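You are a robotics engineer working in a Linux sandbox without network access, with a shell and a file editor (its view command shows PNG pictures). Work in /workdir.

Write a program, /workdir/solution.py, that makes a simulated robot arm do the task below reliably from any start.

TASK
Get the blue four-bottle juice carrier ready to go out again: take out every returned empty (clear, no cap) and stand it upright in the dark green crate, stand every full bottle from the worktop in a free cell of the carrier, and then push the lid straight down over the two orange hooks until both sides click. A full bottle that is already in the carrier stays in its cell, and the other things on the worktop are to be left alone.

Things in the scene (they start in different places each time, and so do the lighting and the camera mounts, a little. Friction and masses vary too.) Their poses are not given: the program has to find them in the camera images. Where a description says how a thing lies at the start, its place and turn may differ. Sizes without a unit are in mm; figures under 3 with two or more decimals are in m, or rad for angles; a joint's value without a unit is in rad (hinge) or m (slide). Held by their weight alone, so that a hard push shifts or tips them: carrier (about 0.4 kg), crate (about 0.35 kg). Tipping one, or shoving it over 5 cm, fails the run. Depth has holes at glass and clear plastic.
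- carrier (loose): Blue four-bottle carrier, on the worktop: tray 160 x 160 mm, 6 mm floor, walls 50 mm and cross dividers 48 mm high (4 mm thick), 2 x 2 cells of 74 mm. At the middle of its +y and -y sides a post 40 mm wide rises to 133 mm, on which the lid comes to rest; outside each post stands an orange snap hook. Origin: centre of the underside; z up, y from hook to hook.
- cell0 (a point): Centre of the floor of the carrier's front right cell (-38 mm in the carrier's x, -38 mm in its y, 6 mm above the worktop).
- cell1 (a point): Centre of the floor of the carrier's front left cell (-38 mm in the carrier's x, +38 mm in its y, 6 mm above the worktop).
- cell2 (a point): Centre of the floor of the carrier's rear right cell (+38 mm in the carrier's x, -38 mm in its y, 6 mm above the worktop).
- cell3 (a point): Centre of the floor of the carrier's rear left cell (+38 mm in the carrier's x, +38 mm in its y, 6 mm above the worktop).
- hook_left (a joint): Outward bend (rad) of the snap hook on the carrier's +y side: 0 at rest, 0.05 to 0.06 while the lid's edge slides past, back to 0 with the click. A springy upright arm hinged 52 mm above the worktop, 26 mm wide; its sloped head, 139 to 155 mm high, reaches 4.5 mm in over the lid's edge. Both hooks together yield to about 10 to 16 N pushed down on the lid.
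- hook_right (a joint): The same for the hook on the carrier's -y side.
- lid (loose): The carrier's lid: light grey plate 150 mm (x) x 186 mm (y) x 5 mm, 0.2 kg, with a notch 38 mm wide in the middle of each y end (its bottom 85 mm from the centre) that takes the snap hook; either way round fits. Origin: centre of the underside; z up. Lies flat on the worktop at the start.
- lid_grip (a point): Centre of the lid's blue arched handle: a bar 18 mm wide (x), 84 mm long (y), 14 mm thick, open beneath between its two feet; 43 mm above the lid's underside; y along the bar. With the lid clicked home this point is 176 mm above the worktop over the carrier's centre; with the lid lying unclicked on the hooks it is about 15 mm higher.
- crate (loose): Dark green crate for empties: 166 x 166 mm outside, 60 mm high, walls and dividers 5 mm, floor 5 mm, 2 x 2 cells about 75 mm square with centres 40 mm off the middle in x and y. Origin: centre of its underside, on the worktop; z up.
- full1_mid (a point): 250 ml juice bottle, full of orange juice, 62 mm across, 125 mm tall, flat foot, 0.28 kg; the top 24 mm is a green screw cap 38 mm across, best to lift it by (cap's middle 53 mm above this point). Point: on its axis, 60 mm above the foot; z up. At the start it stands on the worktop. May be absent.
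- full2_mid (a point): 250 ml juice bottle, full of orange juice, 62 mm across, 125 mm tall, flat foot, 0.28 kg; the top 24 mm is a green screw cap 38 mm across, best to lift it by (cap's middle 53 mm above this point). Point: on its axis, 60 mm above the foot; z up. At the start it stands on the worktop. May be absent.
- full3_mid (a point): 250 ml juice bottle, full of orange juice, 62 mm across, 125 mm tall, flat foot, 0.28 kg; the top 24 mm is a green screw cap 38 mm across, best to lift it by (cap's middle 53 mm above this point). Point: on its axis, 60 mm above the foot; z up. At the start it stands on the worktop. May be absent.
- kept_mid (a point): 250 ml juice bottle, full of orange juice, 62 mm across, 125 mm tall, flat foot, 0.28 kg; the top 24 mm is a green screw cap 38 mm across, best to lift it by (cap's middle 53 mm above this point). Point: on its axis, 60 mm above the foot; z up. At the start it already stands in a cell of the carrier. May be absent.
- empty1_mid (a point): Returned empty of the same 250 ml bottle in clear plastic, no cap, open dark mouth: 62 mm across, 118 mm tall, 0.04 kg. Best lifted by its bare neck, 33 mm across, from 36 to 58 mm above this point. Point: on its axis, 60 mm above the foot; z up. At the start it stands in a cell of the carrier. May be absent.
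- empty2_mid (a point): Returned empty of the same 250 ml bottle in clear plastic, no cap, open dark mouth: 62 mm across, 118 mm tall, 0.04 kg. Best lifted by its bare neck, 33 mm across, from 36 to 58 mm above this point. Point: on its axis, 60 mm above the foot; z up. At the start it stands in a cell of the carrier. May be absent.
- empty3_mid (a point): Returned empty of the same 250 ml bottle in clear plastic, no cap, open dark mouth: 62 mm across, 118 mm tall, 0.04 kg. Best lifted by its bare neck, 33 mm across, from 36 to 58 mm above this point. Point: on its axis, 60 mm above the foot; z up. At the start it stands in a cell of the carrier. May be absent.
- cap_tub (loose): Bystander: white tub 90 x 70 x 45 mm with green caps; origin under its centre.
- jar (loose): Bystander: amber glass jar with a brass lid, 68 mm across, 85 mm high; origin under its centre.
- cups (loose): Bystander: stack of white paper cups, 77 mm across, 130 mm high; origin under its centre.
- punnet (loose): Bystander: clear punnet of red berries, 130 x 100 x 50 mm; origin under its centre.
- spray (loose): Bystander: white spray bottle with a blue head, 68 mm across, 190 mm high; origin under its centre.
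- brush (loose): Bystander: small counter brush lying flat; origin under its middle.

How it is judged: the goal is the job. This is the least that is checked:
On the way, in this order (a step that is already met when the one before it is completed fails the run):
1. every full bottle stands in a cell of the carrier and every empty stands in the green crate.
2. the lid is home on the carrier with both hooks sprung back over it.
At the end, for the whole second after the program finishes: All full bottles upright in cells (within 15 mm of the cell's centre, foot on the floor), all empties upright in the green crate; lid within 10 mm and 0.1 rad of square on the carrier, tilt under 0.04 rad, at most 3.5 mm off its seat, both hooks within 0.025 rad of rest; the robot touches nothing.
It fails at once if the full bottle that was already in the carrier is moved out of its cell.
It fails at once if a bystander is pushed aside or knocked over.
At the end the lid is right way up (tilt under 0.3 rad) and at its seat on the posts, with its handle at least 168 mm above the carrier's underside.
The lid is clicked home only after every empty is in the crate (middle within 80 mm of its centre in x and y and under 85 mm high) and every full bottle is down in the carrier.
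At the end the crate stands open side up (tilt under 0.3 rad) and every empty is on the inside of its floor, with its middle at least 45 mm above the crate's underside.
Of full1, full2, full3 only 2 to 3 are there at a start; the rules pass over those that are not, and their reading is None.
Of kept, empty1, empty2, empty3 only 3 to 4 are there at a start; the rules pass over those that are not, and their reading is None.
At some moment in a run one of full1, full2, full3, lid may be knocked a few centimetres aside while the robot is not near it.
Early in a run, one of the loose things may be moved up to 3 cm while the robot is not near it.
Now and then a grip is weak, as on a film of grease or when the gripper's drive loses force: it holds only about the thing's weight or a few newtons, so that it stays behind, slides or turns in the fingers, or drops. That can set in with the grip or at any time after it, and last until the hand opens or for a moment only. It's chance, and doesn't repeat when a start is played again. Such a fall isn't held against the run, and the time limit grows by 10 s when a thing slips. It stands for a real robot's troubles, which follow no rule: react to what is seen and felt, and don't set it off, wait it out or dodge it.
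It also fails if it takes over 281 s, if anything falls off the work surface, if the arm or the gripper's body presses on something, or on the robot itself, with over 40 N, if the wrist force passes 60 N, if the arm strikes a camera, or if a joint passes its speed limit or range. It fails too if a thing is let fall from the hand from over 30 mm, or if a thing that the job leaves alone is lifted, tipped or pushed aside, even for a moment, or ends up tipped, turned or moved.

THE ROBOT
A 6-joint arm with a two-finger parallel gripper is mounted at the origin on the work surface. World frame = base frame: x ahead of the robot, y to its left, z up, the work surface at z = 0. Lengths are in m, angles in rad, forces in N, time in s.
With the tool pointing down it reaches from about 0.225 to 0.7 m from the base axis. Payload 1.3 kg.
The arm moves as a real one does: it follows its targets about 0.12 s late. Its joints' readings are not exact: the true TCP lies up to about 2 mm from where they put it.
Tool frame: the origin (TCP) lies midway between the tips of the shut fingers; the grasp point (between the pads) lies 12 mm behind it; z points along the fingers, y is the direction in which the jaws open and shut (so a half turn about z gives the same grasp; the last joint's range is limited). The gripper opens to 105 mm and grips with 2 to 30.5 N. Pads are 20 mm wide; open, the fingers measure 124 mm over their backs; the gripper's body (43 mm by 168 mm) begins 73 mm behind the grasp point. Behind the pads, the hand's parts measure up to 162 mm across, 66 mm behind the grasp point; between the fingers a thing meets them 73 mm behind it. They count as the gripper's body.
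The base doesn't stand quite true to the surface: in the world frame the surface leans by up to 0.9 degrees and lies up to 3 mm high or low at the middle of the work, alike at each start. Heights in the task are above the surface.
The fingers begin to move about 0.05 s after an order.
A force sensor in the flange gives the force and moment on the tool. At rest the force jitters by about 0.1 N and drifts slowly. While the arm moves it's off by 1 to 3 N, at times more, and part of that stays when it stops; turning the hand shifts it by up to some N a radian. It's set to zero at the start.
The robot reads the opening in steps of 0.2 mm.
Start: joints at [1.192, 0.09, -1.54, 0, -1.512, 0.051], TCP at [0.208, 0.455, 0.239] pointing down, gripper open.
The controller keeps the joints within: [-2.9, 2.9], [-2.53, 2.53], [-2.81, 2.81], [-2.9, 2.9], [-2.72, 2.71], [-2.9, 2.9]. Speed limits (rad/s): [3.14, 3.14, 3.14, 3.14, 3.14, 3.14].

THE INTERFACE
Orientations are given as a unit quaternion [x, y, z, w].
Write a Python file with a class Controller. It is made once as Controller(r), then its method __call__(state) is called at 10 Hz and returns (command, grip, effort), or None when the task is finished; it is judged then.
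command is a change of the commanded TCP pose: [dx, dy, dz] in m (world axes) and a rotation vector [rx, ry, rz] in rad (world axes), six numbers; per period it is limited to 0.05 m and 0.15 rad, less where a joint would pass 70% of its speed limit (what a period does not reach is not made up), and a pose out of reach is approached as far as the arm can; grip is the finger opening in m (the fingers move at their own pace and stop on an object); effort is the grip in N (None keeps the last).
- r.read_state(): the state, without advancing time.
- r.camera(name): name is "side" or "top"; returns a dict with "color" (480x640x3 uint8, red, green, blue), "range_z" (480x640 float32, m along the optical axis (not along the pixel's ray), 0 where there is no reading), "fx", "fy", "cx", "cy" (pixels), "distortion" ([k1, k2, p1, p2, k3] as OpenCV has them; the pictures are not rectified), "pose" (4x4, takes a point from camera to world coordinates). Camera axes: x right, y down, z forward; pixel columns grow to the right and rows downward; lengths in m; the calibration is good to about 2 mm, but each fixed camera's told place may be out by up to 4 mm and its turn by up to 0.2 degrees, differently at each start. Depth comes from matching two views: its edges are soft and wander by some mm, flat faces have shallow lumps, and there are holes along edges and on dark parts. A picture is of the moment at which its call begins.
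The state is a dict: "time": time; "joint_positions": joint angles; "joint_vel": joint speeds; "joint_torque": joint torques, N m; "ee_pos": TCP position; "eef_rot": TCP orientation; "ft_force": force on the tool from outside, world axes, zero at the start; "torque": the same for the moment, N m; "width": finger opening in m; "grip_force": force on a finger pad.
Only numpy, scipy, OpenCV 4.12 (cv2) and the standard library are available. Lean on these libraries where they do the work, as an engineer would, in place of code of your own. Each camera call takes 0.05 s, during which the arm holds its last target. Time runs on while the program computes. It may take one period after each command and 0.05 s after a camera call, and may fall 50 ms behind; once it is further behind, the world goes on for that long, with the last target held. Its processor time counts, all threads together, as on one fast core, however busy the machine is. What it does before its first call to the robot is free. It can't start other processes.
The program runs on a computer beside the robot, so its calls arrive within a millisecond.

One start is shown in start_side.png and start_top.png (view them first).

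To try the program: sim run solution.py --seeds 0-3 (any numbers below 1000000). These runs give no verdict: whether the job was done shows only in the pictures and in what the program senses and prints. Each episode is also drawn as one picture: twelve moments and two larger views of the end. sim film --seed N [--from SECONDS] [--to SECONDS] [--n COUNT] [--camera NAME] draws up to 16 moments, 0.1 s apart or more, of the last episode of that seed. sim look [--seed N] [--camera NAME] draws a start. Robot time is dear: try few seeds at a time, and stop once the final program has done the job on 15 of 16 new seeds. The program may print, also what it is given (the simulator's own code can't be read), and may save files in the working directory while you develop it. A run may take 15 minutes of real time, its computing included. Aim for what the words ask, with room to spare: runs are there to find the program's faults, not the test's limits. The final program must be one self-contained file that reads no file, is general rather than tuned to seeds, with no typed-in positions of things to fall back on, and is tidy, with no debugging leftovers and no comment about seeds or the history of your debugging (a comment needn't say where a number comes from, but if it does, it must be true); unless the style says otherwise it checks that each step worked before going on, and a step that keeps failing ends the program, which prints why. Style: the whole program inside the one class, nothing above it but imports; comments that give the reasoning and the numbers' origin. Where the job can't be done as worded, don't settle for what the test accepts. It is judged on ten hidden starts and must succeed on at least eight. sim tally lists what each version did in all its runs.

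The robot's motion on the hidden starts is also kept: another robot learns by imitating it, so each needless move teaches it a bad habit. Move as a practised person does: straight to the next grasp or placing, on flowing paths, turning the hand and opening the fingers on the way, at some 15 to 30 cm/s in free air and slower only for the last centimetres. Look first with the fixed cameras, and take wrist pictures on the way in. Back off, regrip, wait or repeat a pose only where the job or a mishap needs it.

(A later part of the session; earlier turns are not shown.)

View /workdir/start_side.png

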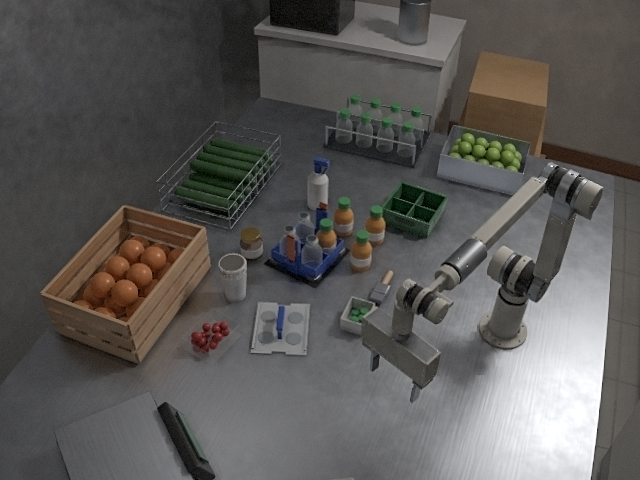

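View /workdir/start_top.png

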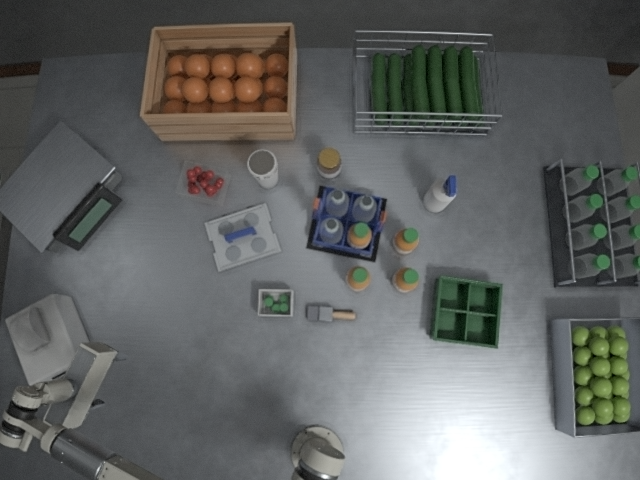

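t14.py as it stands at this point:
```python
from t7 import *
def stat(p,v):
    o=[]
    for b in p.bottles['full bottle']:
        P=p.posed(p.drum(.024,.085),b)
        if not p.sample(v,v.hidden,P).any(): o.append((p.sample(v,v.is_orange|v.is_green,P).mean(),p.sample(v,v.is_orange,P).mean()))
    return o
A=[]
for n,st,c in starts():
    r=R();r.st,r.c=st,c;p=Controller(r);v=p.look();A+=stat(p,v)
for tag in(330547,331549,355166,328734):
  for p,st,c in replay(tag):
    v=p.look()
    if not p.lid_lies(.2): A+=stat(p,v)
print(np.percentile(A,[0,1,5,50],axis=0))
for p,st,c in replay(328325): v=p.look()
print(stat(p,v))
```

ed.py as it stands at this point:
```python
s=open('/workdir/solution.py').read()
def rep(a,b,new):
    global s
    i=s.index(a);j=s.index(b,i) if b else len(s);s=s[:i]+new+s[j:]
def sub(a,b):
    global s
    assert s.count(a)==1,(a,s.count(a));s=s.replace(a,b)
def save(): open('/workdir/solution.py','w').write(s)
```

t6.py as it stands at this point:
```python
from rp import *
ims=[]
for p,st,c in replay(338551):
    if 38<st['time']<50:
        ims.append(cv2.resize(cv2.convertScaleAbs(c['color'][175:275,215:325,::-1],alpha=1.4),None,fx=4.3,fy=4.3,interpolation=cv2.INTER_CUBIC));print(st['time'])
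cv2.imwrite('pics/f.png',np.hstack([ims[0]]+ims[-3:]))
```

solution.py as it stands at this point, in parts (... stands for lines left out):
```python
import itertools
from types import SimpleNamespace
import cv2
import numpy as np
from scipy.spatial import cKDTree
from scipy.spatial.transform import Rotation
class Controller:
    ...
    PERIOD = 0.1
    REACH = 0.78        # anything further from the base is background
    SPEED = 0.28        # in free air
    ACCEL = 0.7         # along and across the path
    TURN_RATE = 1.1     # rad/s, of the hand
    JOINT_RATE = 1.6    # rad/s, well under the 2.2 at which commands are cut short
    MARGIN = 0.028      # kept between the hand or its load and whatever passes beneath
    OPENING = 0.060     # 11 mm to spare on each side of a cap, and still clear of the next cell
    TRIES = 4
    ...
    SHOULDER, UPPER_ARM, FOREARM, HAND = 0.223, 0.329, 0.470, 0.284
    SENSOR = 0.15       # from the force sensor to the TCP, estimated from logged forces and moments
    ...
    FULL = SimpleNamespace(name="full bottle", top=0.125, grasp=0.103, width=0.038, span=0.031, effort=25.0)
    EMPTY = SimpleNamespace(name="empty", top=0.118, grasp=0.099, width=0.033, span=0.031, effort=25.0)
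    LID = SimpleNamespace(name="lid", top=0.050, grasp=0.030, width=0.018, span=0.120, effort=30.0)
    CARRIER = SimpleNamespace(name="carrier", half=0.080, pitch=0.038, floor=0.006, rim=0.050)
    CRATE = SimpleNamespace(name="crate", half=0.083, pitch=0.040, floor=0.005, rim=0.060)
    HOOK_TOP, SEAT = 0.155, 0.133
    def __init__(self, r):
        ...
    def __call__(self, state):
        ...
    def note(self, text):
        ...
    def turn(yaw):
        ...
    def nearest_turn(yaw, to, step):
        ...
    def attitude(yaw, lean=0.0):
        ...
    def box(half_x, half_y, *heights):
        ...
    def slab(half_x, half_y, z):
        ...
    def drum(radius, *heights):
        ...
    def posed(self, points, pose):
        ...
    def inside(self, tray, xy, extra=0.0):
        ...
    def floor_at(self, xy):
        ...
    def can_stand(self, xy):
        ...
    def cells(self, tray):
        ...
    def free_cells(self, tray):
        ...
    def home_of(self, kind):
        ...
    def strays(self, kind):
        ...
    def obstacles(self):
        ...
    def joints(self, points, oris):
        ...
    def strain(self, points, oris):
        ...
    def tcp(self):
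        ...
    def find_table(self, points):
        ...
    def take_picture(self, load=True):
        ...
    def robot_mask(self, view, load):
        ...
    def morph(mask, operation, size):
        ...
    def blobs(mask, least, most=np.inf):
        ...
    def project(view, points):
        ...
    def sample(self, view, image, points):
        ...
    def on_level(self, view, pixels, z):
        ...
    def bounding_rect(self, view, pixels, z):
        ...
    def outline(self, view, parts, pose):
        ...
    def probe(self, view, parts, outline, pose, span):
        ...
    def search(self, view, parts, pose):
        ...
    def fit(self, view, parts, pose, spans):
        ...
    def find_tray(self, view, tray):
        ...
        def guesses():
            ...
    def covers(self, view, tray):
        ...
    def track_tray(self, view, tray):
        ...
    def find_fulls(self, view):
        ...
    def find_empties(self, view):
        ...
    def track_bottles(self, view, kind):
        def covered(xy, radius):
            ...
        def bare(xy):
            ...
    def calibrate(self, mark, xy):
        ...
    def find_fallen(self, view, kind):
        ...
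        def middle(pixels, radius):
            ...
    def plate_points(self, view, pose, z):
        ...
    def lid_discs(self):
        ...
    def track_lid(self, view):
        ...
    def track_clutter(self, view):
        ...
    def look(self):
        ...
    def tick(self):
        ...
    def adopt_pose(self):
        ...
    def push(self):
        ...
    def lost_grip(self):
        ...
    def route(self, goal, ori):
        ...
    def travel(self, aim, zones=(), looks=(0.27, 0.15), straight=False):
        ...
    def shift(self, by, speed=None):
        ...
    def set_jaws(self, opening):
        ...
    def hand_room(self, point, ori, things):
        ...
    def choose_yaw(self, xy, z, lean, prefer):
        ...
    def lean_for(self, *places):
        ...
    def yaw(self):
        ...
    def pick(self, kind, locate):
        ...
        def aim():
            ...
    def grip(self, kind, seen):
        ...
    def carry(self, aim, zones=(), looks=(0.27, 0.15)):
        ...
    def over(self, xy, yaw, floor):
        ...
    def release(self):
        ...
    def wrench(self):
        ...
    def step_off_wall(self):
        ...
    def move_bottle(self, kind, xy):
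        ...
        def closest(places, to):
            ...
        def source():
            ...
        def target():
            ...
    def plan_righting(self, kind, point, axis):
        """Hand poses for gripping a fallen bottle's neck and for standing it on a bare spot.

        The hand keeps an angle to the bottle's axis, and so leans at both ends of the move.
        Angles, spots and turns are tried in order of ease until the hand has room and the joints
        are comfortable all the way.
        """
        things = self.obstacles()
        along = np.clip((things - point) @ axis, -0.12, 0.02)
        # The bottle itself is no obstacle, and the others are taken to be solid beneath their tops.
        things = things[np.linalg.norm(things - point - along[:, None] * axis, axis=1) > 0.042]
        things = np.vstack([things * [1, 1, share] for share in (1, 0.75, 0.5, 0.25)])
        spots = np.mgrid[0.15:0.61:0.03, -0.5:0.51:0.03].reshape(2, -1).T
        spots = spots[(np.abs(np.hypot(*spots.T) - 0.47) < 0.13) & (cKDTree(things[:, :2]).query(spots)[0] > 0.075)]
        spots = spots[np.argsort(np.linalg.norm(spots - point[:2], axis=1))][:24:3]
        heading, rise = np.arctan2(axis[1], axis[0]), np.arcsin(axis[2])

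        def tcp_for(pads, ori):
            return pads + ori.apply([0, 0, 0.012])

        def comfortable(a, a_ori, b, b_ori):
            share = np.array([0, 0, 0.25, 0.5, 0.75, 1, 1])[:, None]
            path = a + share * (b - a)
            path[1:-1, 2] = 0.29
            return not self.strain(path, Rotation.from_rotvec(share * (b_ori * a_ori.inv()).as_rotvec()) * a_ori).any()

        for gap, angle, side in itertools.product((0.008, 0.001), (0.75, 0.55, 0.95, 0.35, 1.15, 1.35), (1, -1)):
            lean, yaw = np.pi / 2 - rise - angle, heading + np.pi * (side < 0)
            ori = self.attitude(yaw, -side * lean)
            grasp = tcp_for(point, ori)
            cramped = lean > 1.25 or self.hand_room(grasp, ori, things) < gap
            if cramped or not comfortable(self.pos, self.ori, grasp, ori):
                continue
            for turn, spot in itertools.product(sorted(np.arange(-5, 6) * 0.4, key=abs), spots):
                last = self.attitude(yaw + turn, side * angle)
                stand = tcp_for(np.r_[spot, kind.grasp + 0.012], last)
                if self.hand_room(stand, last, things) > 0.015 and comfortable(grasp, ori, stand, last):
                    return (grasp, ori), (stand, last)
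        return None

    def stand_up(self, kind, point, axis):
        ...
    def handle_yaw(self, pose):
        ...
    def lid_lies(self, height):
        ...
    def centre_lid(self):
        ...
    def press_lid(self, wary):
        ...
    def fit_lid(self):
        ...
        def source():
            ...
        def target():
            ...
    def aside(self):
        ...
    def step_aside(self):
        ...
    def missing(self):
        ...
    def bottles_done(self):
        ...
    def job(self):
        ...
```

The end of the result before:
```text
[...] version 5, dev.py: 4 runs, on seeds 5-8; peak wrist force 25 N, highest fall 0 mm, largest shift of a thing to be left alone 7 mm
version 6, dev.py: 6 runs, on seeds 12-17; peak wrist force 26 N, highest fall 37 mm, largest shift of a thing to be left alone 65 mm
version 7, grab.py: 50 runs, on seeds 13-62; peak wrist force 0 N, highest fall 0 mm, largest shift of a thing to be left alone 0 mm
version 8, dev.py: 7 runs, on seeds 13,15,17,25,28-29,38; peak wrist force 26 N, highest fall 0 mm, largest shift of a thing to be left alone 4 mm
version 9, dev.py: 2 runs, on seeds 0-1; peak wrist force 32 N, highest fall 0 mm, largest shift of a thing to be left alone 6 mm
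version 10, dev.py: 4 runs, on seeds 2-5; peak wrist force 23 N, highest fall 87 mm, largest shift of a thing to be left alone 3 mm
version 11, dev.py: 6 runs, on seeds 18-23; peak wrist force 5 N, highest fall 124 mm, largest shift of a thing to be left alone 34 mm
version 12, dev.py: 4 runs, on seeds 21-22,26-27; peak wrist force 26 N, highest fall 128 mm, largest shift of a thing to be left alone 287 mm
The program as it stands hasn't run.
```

```bash
cd /workdir && sim tally --help 2>&1 | head -20; ls -t pics | head; grep -h -i "shift" /tmp/bash_jobs.*/*/stdout 2>/dev/null | tail -40
```

```text
usage: sim tally [-h] [program]

positional arguments:
  program

options:
  -h, --help  show this help message and exit
film_100_27.png
film_100_26.png
film_98_22.png
film_98_21.png
f.png
film_96_23.png
film_96_22.png
film_96_21.png
film_96_20.png
film_96_19.png
```

View /workdir/pics/film_100_27.png

View /workdir/pics/film_100_26.png

View /workdir/pics/film_98_22.png

View /workdir/pics/film_98_21.png

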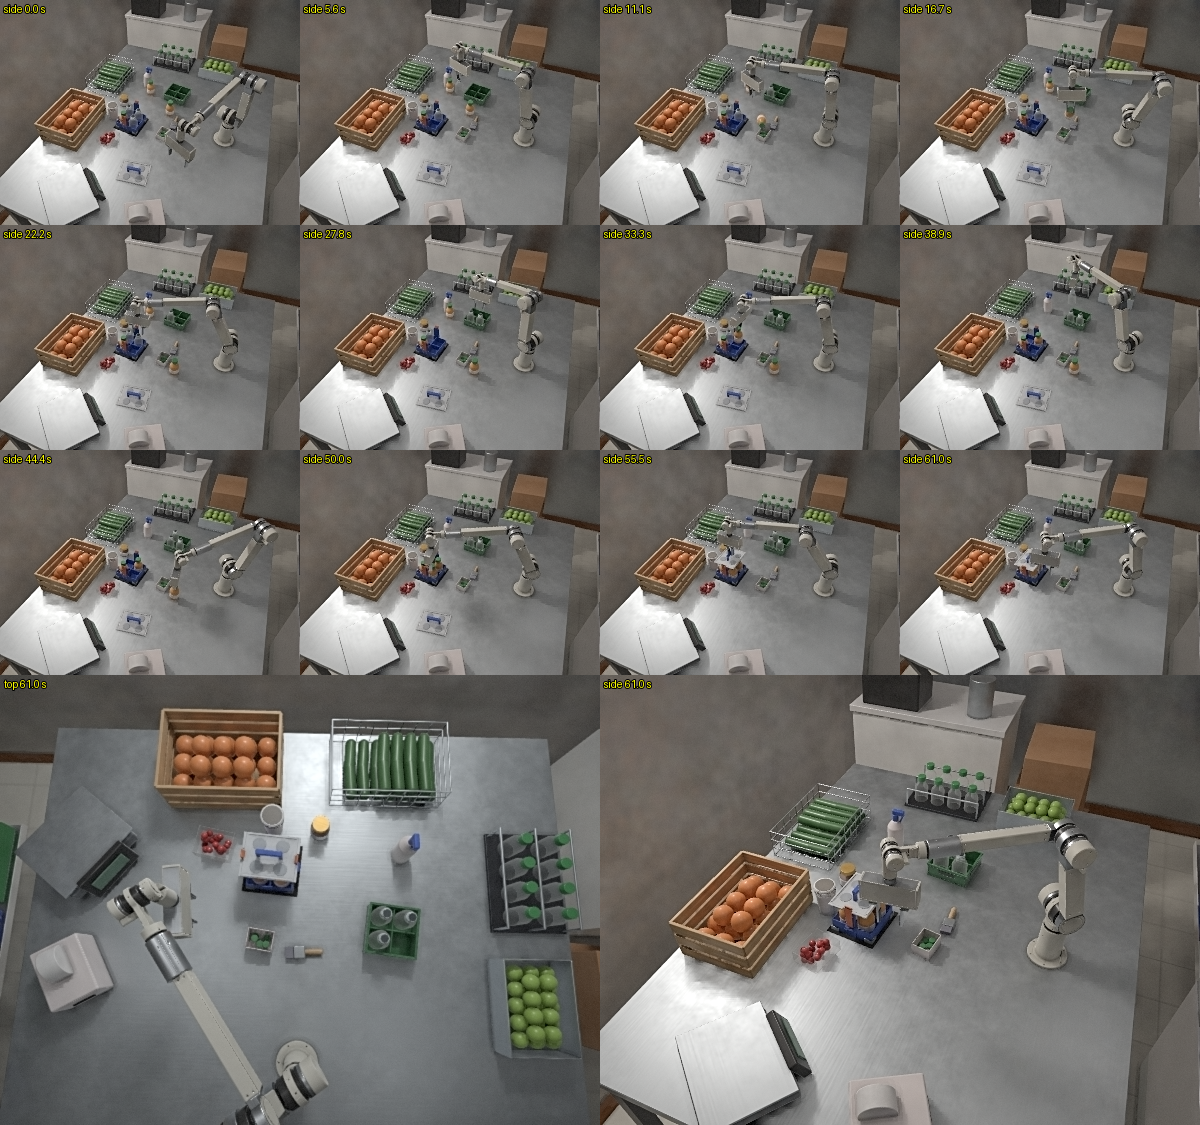

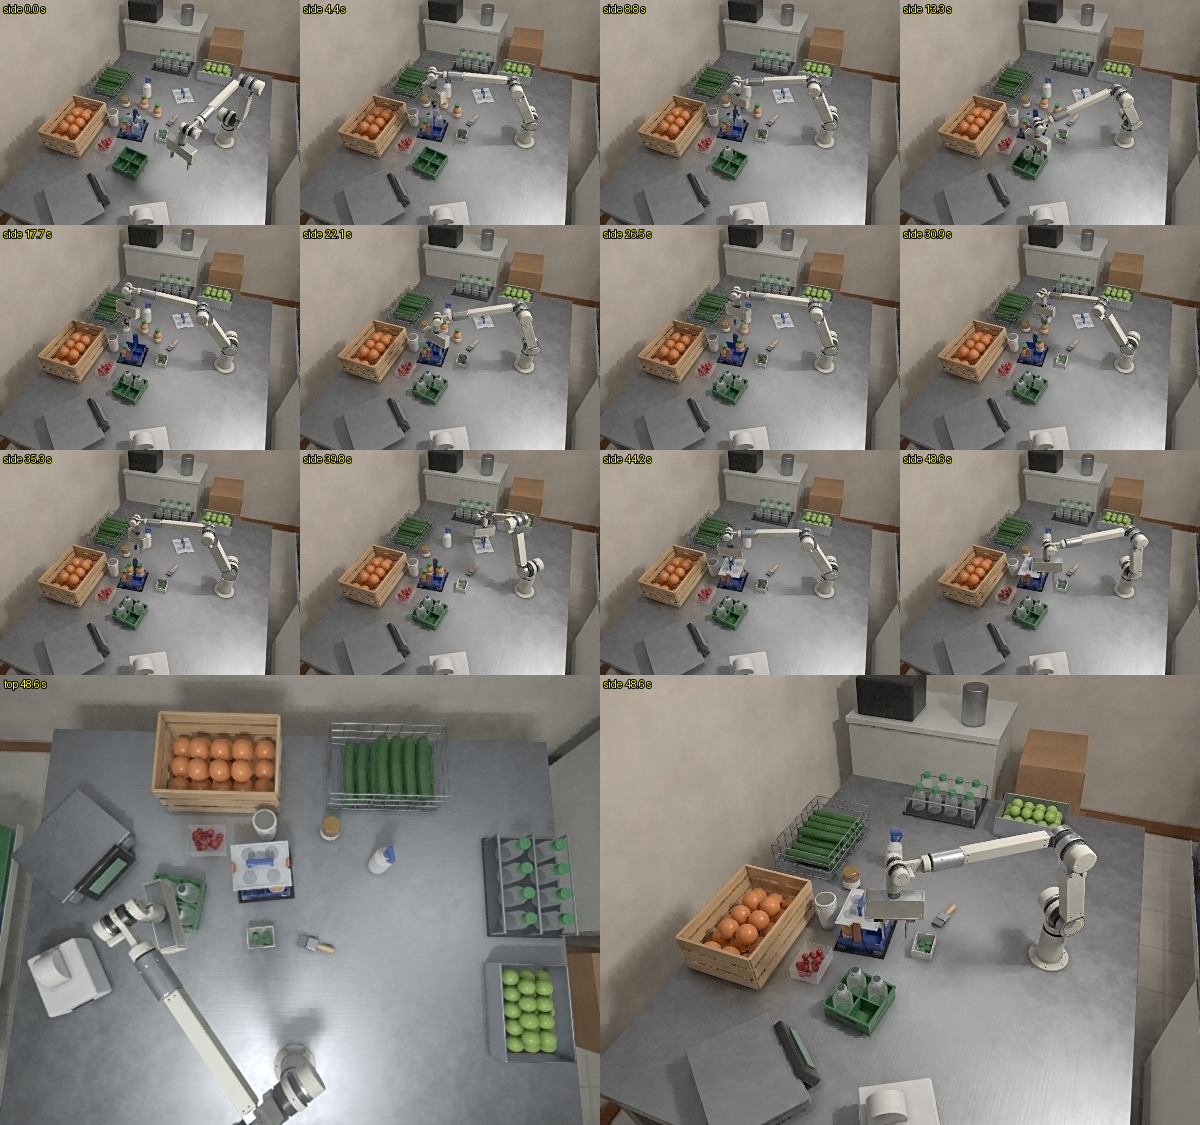

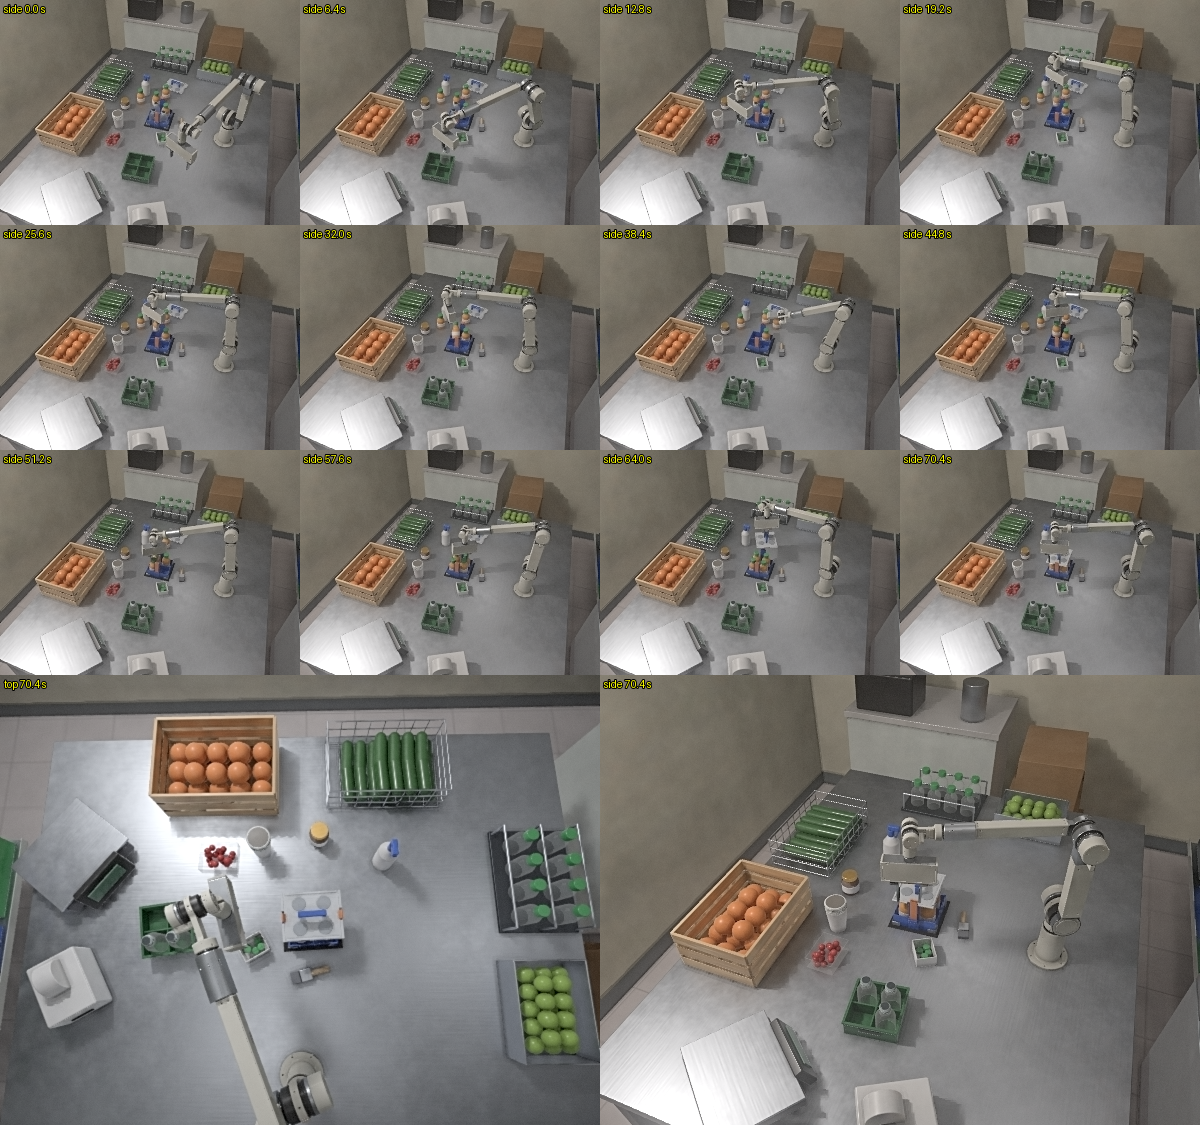

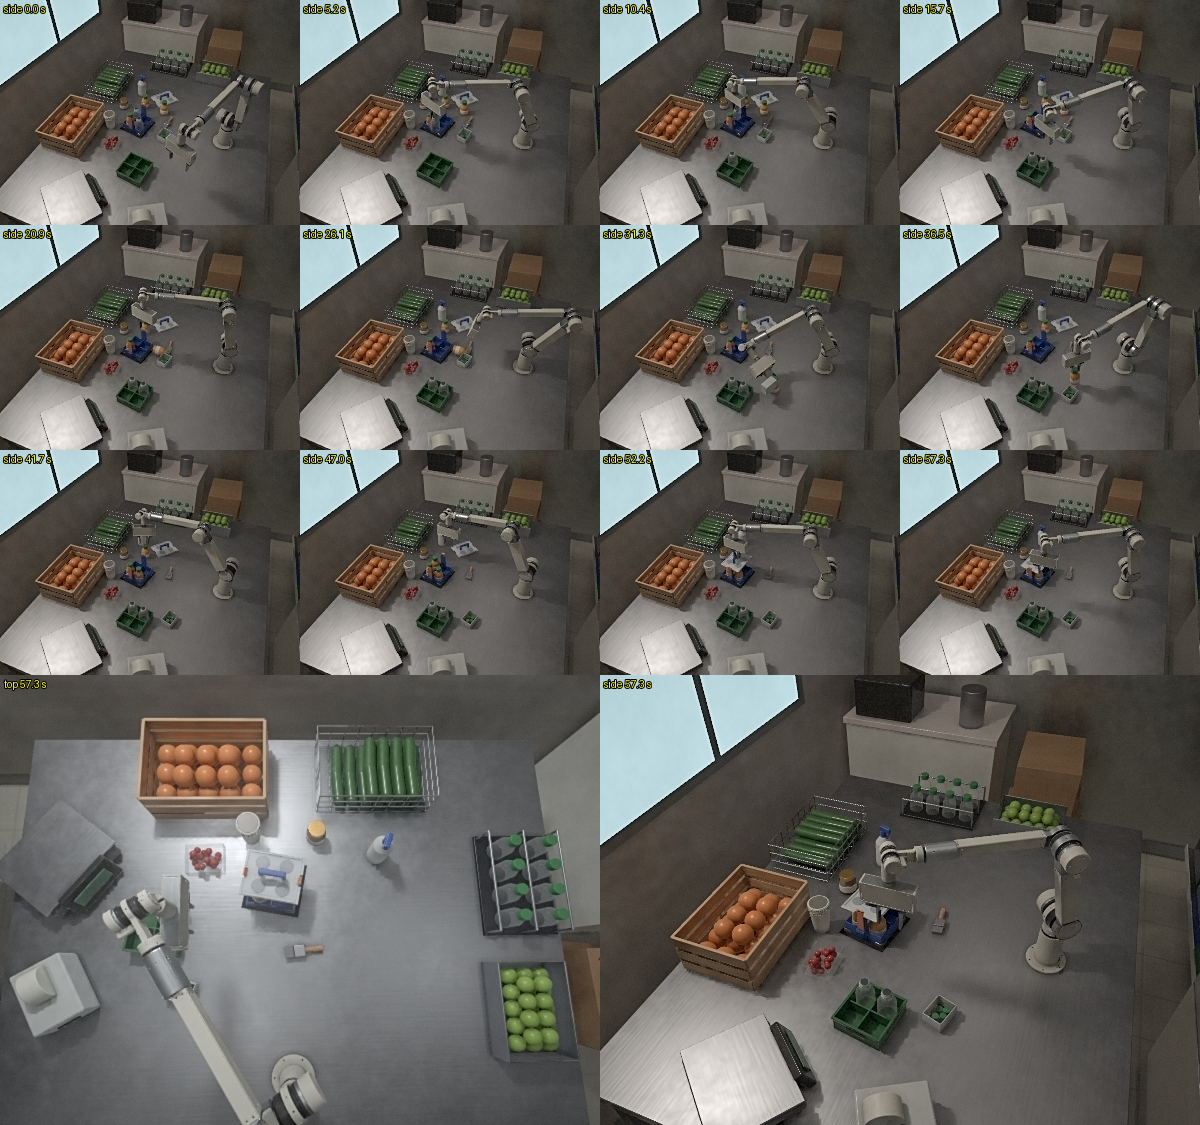

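```bash
cd /workdir && sim film --seed 21 --from 24 --to 37 --n 16 --camera top; sim film --seed 21 --from 25 --to 33 --n 8 --camera side
```

```text
picture: /workdir/pics/part_4_21.png
picture: /workdir/pics/part_5_21.png
```

View /workdir/pics/part_4_21.png

View /workdir/pics/part_5_21.png

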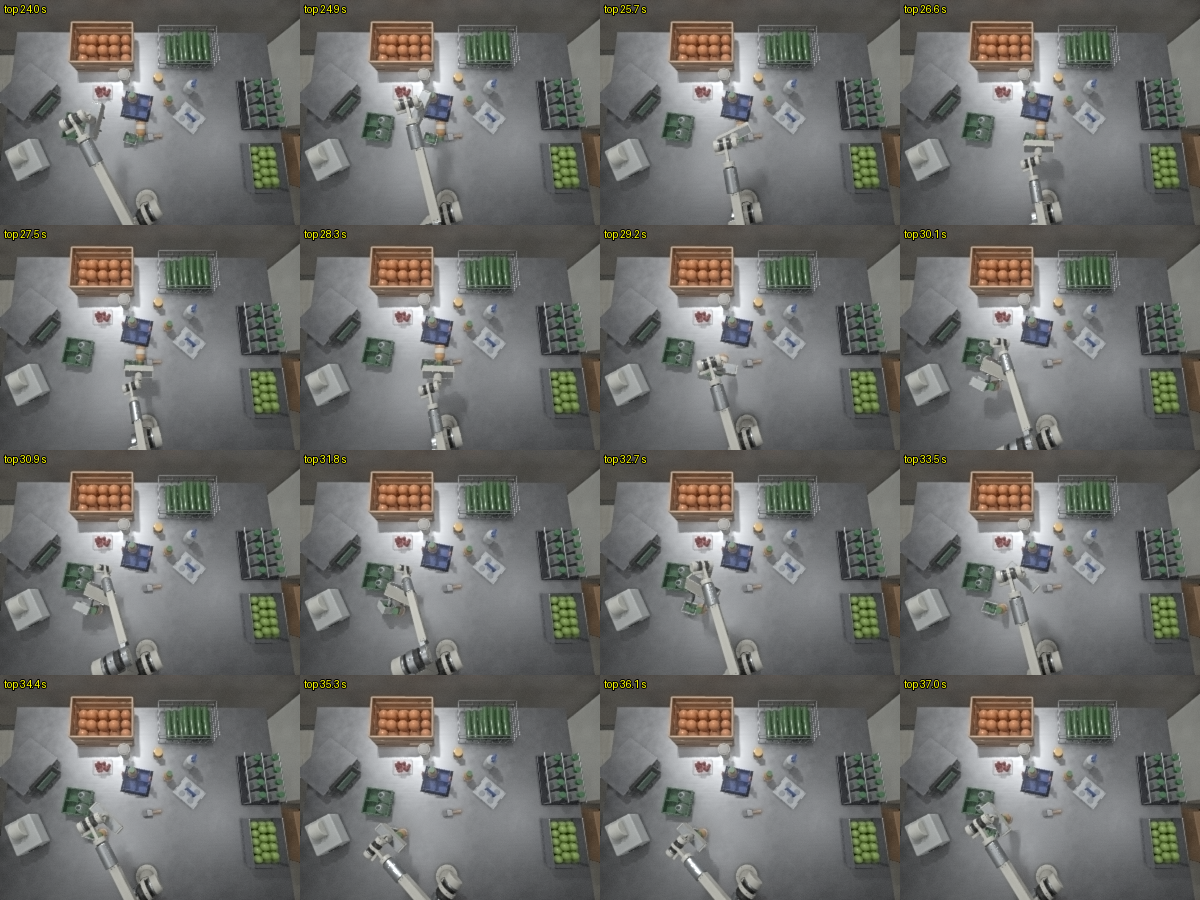

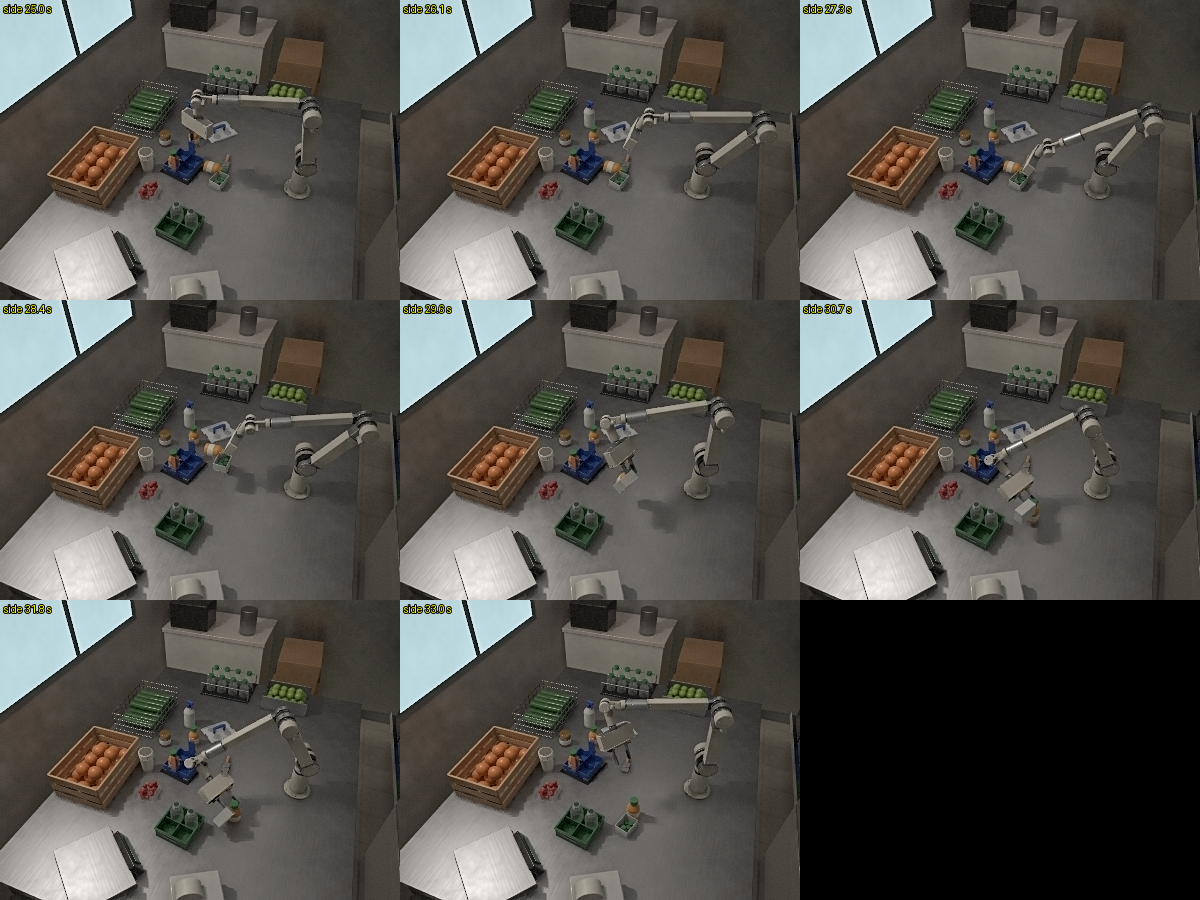

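```bash
cd /workdir && cat t12.py; ls -lt data | head -50; cat rp.py | head -30
```

```text
from rp import *
import time
for tag in sys.argv[1:]:
  for p,st,c in replay(tag):
    if st['time']==0 or 1: v=p.look()
  p.adopt_pose()
  print(tag,p.joints(p.pos,p.ori),st['joint_positions'],{k:len(b) for k,b in p.bottles.items()})
  for k in(p.FULL,p.EMPTY):
    f=p.find_fallen(v,k)
    if f:
        t=time.process_time();pl=p.plan_righting(k,*f);print('  ',k.name,f,pl and [(a,o.as_euler('ZYX')[:2]) for a,o in pl],round(time.process_time()-t,2))
total 821032
-rw-r--r-- 1 agent agent 33229593 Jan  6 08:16 r360764.pkl
-rw-r--r-- 1 agent agent 40869191 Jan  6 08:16 r332535.pkl
-rw-r--r-- 1 agent agent 44108096 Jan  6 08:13 r328325.pkl
-rw-r--r-- 1 agent agent 36341545 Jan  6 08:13 r354355.pkl
-rw-r--r-- 1 agent agent 12203572 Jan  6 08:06 r345428.pkl
-rw-r--r-- 1 agent agent 19872398 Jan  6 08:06 r342513.pkl
-rw-r--r-- 1 agent agent 20604592 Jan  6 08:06 r354735.pkl
-rw-r--r-- 1 agent agent 15524817 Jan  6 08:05 r355003.pkl
-rw-r--r-- 1 agent agent 25251471 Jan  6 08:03 r333129.pkl
-rw-r--r-- 1 agent agent 26690648 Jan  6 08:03 r332398.pkl
-rw-r--r-- 1 agent agent 23380398 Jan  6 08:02 r346389.pkl
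-rw-r--r-- 1 agent agent 10375444 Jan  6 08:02 r324097.pkl
-rw-r--r-- 1 agent agent 35917957 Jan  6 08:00 r323461.pkl
-rw-r--r-- 1 agent agent 25016774 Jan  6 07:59 r338551.pkl
-rw-r--r-- 1 agent agent 31203856 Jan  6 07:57 r331549.pkl
-rw-r--r-- 1 agent agent 32173737 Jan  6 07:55 r357518.pkl
-rw-r--r-- 1 agent agent 34032045 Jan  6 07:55 r355166.pkl
-rw-r--r-- 1 agent agent 25830942 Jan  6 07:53 r330547.pkl
-rw-r--r-- 1 agent agent 27245172 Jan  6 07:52 r361611.pkl
-rw-r--r-- 1 agent agent 36037829 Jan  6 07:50 r328734.pkl
-rw-r--r-- 1 agent agent 26382625 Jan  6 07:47 r356727.pkl
drwxr-xr-x 2 agent agent     4096 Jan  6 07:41 st
-rw-r--r-- 1 agent agent 34503042 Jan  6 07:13 p333129.pkl
-rw-r--r-- 1 agent agent 34503042 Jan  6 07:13 p323461.pkl
-rw-r--r-- 1 agent agent 34503042 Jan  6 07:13 p338551.pkl
-rw-r--r-- 1 agent agent 12905565 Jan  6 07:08 s10.pkl
-rw-r--r-- 1 agent agent 12905565 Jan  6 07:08 s9.pkl
-rw-r--r-- 1 agent agent 12905565 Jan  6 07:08 s11.pkl
-rw-r--r-- 1 agent agent 12905565 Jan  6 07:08 s6.pkl
-rw-r--r-- 1 agent agent 12905565 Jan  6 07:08 s7.pkl
-rw-r--r-- 1 agent agent 12905565 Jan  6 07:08 s5.pkl
-rw-r--r-- 1 agent agent 12905565 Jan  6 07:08 s8.pkl
-rw-r--r-- 1 agent agent 12905565 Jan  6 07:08 s4.pkl
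-rw-r--r-- 1 agent agent 12905565 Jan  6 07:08 s1.pkl
-rw-r--r-- 1 agent agent 12905565 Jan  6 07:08 s3.pkl
-rw-r--r-- 1 agent agent 12905565 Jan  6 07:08 s2.pkl
-rw-r--r-- 1 agent agent 12905565 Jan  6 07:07 s0.pkl
import pickle,sys,numpy as np,cv2
from solution import Controller
np.set_printoptions(precision=3,suppress=True,linewidth=200)
def shots(tag):
    d=pickle.load(open(f'data/r{tag}.pkl','rb'))
    for st,c,h in d['shots']:
        c=dict(c)
        if c['color'].ndim==1: c['color']=cv2.imdecode(c['color'],1);c['range_z']=cv2.imdecode(c['range_z'],-1).astype(np.float32)/1e4
        yield st,c,h
class R:
    def read_state(s):return s.st
    def camera(s,n):return s.c
def replay(tag,C=Controller):
    r=R();p=C(r)
    for st,c,h in shots(tag):
        r.st,r.c=st,c;p.held=h
        if h: h.kind={k.name:k for k in(p.FULL,p.EMPTY,p.LID)}[h.kind.name]
        yield p,st,c
def draw(p,v,c,box=(110,400,100,560),f=2):
    im=c['color'][...,::-1].copy();im[v.hidden]=im[v.hidden]*[.6,.6,1]
    im=cv2.resize(im,None,fx=f,fy=f,interpolation=cv2.INTER_CUBIC)
    def poly(P,col): cv2.polylines(im,[cv2.convexHull(((p.project(v,P)+.5)*f-.5).round().astype(np.int32))],True,col)
    for t in(p.CARRIER,p.CRATE): poly(p.posed(p.box(t.half,t.half,t.rim),p.poses[t.name]),(0,255,255))
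    if p.lid: poly(p.posed(p.box(.075,.093,p.lid.base[2]+.005),p.lid.pose),(0,255,255))
    for k in(p.FULL,p.EMPTY):
        for b in p.bottles[k.name]: poly(p.posed(p.drum(.02,k.top),b),(255,0,255))
    im=im[box[0]*f:box[1]*f,box[2]*f:box[3]*f].copy()
    cv2.putText(im,'%.1f'%p.state['time'],(5,20),0,.7,(255,255,255),2)
    return im
if __name__=='__main__':
```

```bash
cd /workdir && cat > t14.py <<'E'
from rp import *
import glob,os
tags=sys.argv[1:] or [os.path.basename(f)[1:-4] for f in sorted(glob.glob('data/r*.pkl'),key=os.path.getmtime)]
for tag in tags:
    L=list(shots(tag));r=R();p=Controller(r);r.st,r.c=L[0][:2];v=p.look()
    d=pickle.load(open(f'data/r{tag}.pkl','rb'));ev=d['ev']
    xy=v.points[...,:2];m=(v.z>.012)&~v.hidden&(np.linalg.norm(xy,axis=2)<.8)&(np.linalg.norm(xy,axis=2)>.2)&(np.abs(xy[...,1])<.4)
    for t in(p.CARRIER,p.CRATE): m&=~p.inside(t,xy,.03)
    for b in sum(p.bottles.values(),[]): m&=np.linalg.norm(xy-b,axis=2)>.05
    if p.lid: m&=np.linalg.norm(xy-p.lid.pose[:2],axis=2)>.08
    A=r.c['color'];r.st,r.c=L[-1][:2];v2=p.take_picture();B=r.c['color'];out=[]
    for px in p.blobs(p.morph(m,cv2.MORPH_CLOSE,7),120,4000):
        y0,y1,x0,x1=px[0].min(),px[0].max(),px[1].min(),px[1].max()
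        if v2.hidden[y0:y1,x0:x1].any() or y0<20 or x0<20: continue
        s=cv2.matchTemplate(cv2.resize(B[y0-16:y1+16,x0-16:x1+16],None,fx=4,fy=4,interpolation=2),cv2.resize(A[y0:y1,x0:x1],None,fx=4,fy=4,interpolation=2),cv2.TM_CCOEFF_NORMED)
        k=np.array(np.unravel_index(s.argmax(),s.shape))/4-16
        out.append('%.1f'%(np.linalg.norm(k)*2.6))
    k=[b for b in ev[0][3]['full bottle'] if p.inside(p.CARRIER,b)]
    ks=[round(1000*min(np.linalg.norm(b-k[0]) for b in e[3]['full bottle']),1) for e in ev] if k else None
    print(tag,'bystanders mm',out,'carrier',((ev[-1][2]['carrier']-ev[0][2]['carrier'])*1000).round(1),'kept',ks and (ks[-1],max(ks)))
E
python3 t14.py
```

```text
356727 bystanders mm ['0.7', '0.0', '0.0', '0.0', '0.7'] carrier [-2.4 -1.8 17.3] kept (np.float64(1.0), np.float64(1.1))
328734 bystanders mm ['0.0', '0.0', '0.0', '0.0', '0.0'] carrier [ 3.9 -2.9 25.9] kept (np.float64(3.6), np.float64(3.7))
361611 bystanders mm ['0.0', '0.0', '0.0', '0.0', '0.0', '0.0'] carrier [-4.3 -0.2 35. ] kept None
330547 bystanders mm ['0.0', '0.0', '0.0', '1.3'] carrier [-5.8  0.4 24. ] kept (np.float64(3.7), np.float64(3.8))
355166 bystanders mm ['0.0', '0.0', '0.0', '0.0', '0.0', '0.0'] carrier [-3.4 -3.  10.9] kept (np.float64(3.3), np.float64(3.3))
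357518 bystanders mm ['0.0', '0.0', '0.0', '0.0', '0.0'] carrier [-3.3 -0.2 24.3] kept (np.float64(1.5), np.float64(2.3))
331549 bystanders mm ['0.0', '0.0', '0.0', '0.0', '0.0'] carrier [-2.3  0.  -4.4] kept (np.float64(0.9), np.float64(1.2))
338551 bystanders mm ['0.0', '0.7', '0.0', '0.0', '0.0', '0.0'] carrier [  1.8   0.3 -35.4] kept (np.float64(1.5), np.float64(2.0))
323461 bystanders mm ['0.0', '0.7', '0.7', '5.0', '0.0', '0.0'] carrier [ 4.1 -1.6 25. ] kept (np.float64(3.5), np.float64(3.6))
324097 bystanders mm ['0.0', '0.0', '0.7', '0.0', '0.0'] carrier [-0.1 -0.4  0.7] kept (np.float64(1.4), np.float64(1.4))
346389 bystanders mm ['0.0', '0.0', '0.0', '0.0', '0.0', '0.0'] carrier [-1.4 -0.3 -3. ] kept (np.float64(0.7), np.float64(1.2))
332398 bystanders mm ['0.0', '0.9', '0.0', '0.0', '0.0'] carrier [ -2.2  -2.  -32. ] kept (np.float64(3.0), np.float64(3.0))
333129 bystanders mm ['0.7', '0.0', '0.0', '0.0', '0.0', '0.7'] carrier [-1.2 -0.3  0.1] kept None
355003 bystanders mm ['0.0', '0.0', '0.7', '0.0', '0.0'] carrier [ 0.8 -0.5 16.9] kept (np.float64(1.1), np.float64(1.3))
354735 bystanders mm ['0.0', '0.0', '0.0', '0.0', '0.0'] carrier [-1.4  1.6  6.4] kept (np.float64(1.3), np.float64(1.3))
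342513 bystanders mm ['0.0', '0.0', '0.0', '0.0', '0.0'] carrier [ 1.4 -0.2  0.2] kept None
345428 bystanders mm ['1.3', '0.0', '0.0', '0.0', '0.7'] carrier [-0.2 -0.1  7.2] kept (np.float64(0.5), np.float64(0.5))
354355 bystanders mm ['41.6', '0.0', '0.0', '7.6', '0.0', '0.0'] carrier [ 3.2 -0.7 18.3] kept (np.float64(3.0), np.float64(3.0))
328325 bystanders mm ['0.0', '0.0', '0.0', '0.0', '0.7'] carrier [ -3.   -0.4 -19. ] kept (np.float64(3.2), np.float64(3.2))
332535 bystanders mm ['2.1', '0.9', '0.0', '2.8', '0.0', '0.0'] carrier [-2.3 -0.4  7.3] kept (np.float64(0.6), np.float64(0.8))
360764 bystanders mm ['0.0', '0.0', '0.7', '0.0', '0.0', '0.0'] carrier [-0.1 -1.2  8. ] kept (np.float64(3.2), np.float64(3.5))
```

```bash
cd /workdir && cat > t15.py <<'E'
import pickle,sys,numpy as np
np.set_printoptions(precision=3,suppress=True,linewidth=200)
for tag in sys.argv[1:]:
    d=pickle.load(open(f'data/r{tag}.pkl','rb'));ev=d['ev'];log=d['log'];T=np.array([l[0]['time'] for l in log]);print(tag)
    for a,b in zip(ev,ev[1:]):
        dd=(b[2]['carrier']-a[2]['carrier'])*1000
        if np.hypot(*dd[:2])>1.5 or abs(dd[2])>12:
            l=log[min(np.searchsorted(T,b[0]),len(T)-1)]
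            print('   %.1f'%b[0],dd.round(1),l[4],'dist %.2f'%np.linalg.norm(l[2][:2]-b[2]['carrier'][:2]))
E
python3 t15.py 356727 328734 361611 330547 355166 357518 331549 338551 323461
```

```text
356727
328734
   36.4 [ 5.  -2.6 27.2]  dist 0.39
361611
   12.4 [-1.  -0.5 27.2]  dist 0.23
330547
   17.1 [-5.5 -0.3 34.2] empty dist 0.19
355166
   32.0 [-2.8 -2.5  9.3]  dist 0.50
357518
   17.6 [-2.  -0.1 19.6] empty dist 0.17
331549
338551
   21.9 [  2.1   2.  -21.8] empty dist 0.27
323461
   57.2 [ 5.4 -1.  29.5]  dist 0.12
```

```bash
cd /workdir && cat > c3.py <<'E'
from ed import *
sub("""        # The bottle itself is no obstacle, and the others are taken to be solid beneath their tops.
        things = things[np.linalg.norm(things - point - along[:, None] * axis, axis=1) > 0.042]
""","""        # The bottle itself is no obstacle, but what lies by its neck is: a finger could pinch it too.
        # All things are taken to be solid beneath their tops.
        girth = np.interp(along, [-0.035, -0.015], [kind.span, kind.width / 2]) + 0.010
        things = things[np.linalg.norm(things - point - along[:, None] * axis, axis=1) > girth]
""")
save()
E
python3 c3.py; cat > t16.py <<'E'
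from rp import *
import time
for tag in sys.argv[1:]:
  print(tag);n=0
  for p,st,c in replay(tag):
    v=p.look()
    if p.held: continue
    for k in(p.FULL,p.EMPTY):
      f=p.find_fallen(v,k)
      if f and n<4:
        n+=1;p.adopt_pose();pl=p.plan_righting(k,*f);print('  %.1f'%st['time'],k.name,f,pl and [(a,o.as_euler('ZYX')[:2]) for a,o in pl])
E
python3 t16.py 354355 328325 332535 360764 345428 342513 354735 355003 324097 332398
python3 - <<'E'
import sys;sys.path.insert(0,'/workdir')
from rp import *
L=list(shots('323461'));a,b=L[0][1]['color'],L[-1][1]['color']
cv2.imwrite('pics/f.png',cv2.resize(np.vstack([a[100:330,150:500],b[100:330,150:500]])[...,::-1],None,fx=2.5,fy=2.5))
E
```

View /workdir/pics/f.png

```text
354355
  19.9 full bottle (array([0.401, 0.012, 0.058]), array([-0.908,  0.35 ,  0.228])) [(array([0.407, 0.01 , 0.048]), array([-0.368, -0.59 ])), (array([ 0.322, -0.107,  0.106]), array([-0.368,  0.75 ]))]
  21.5 full bottle (array([0.395, 0.041, 0.031]), array([-0.999,  0.05 ,  0.   ])) None
  22.9 full bottle (array([0.395, 0.04 , 0.031]), array([-1.   ,  0.027,  0.   ])) None
  24.6 full bottle (array([0.394, 0.04 , 0.031]), array([-0.999,  0.039,  0.   ])) None
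328325
  31.0 full bottle (array([ 0.55 , -0.131,  0.11 ]), array([ 0.273, -0.729,  0.628])) [(array([ 0.55 , -0.13 ,  0.098]), array([-1.213,  0.142])), (array([ 0.423, -0.268,  0.106]), array([-1.213, -0.75 ]))]
  31.3 full bottle (array([ 0.549, -0.129,  0.113]), array([ 0.26 , -0.684,  0.682])) [(array([ 0.548, -0.129,  0.101]), array([-1.208,  0.07 ])), (array([ 0.423, -0.268,  0.106]), array([-1.208, -0.75 ]))]
  32.3 full bottle (array([ 0.55 , -0.132,  0.11 ]), array([ 0.279, -0.724,  0.631])) [(array([ 0.55 , -0.131,  0.099]), array([-1.203,  0.139])), (array([ 0.423, -0.268,  0.106]), array([-1.203, -0.75 ]))]
332535
  12.6 full bottle (array([0.426, 0.09 , 0.062]), array([-0.353,  0.897,  0.267])) [(array([0.428, 0.084, 0.052]), array([1.946, 0.551])), (array([0.297, 0.198, 0.106]), array([ 1.946, -0.75 ]))]
  12.9 full bottle (array([0.424, 0.091, 0.06 ]), array([-0.389,  0.891,  0.236])) [(array([0.426, 0.085, 0.05 ]), array([1.982, 0.583])), (array([0.507, 0.227, 0.106]), array([ 1.982, -0.75 ]))]
360764
345428
342513
354735
  23.9 full bottle (array([ 0.704, -0.184,  0.065]), array([ 0.559, -0.757,  0.337])) None
  25.5 full bottle (array([ 0.728, -0.212,  0.031]), array([ 0.626, -0.78 ,  0.   ])) None
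  26.4 full bottle (array([ 0.73 , -0.211,  0.031]), array([ 0.647, -0.762,  0.   ])) None
  27.2 full bottle (array([ 0.728, -0.213,  0.031]), array([ 0.627, -0.779,  0.   ])) None
355003
  19.9 full bottle (array([ 0.188, -0.042,  0.031]), array([-0.945, -0.328,  0.   ])) None
  20.8 full bottle (array([ 0.188, -0.043,  0.031]), array([-0.942, -0.337,  0.   ])) None
  21.6 full bottle (array([ 0.188, -0.043,  0.031]), array([-0.944, -0.33 ,  0.   ])) None
324097
332398
```

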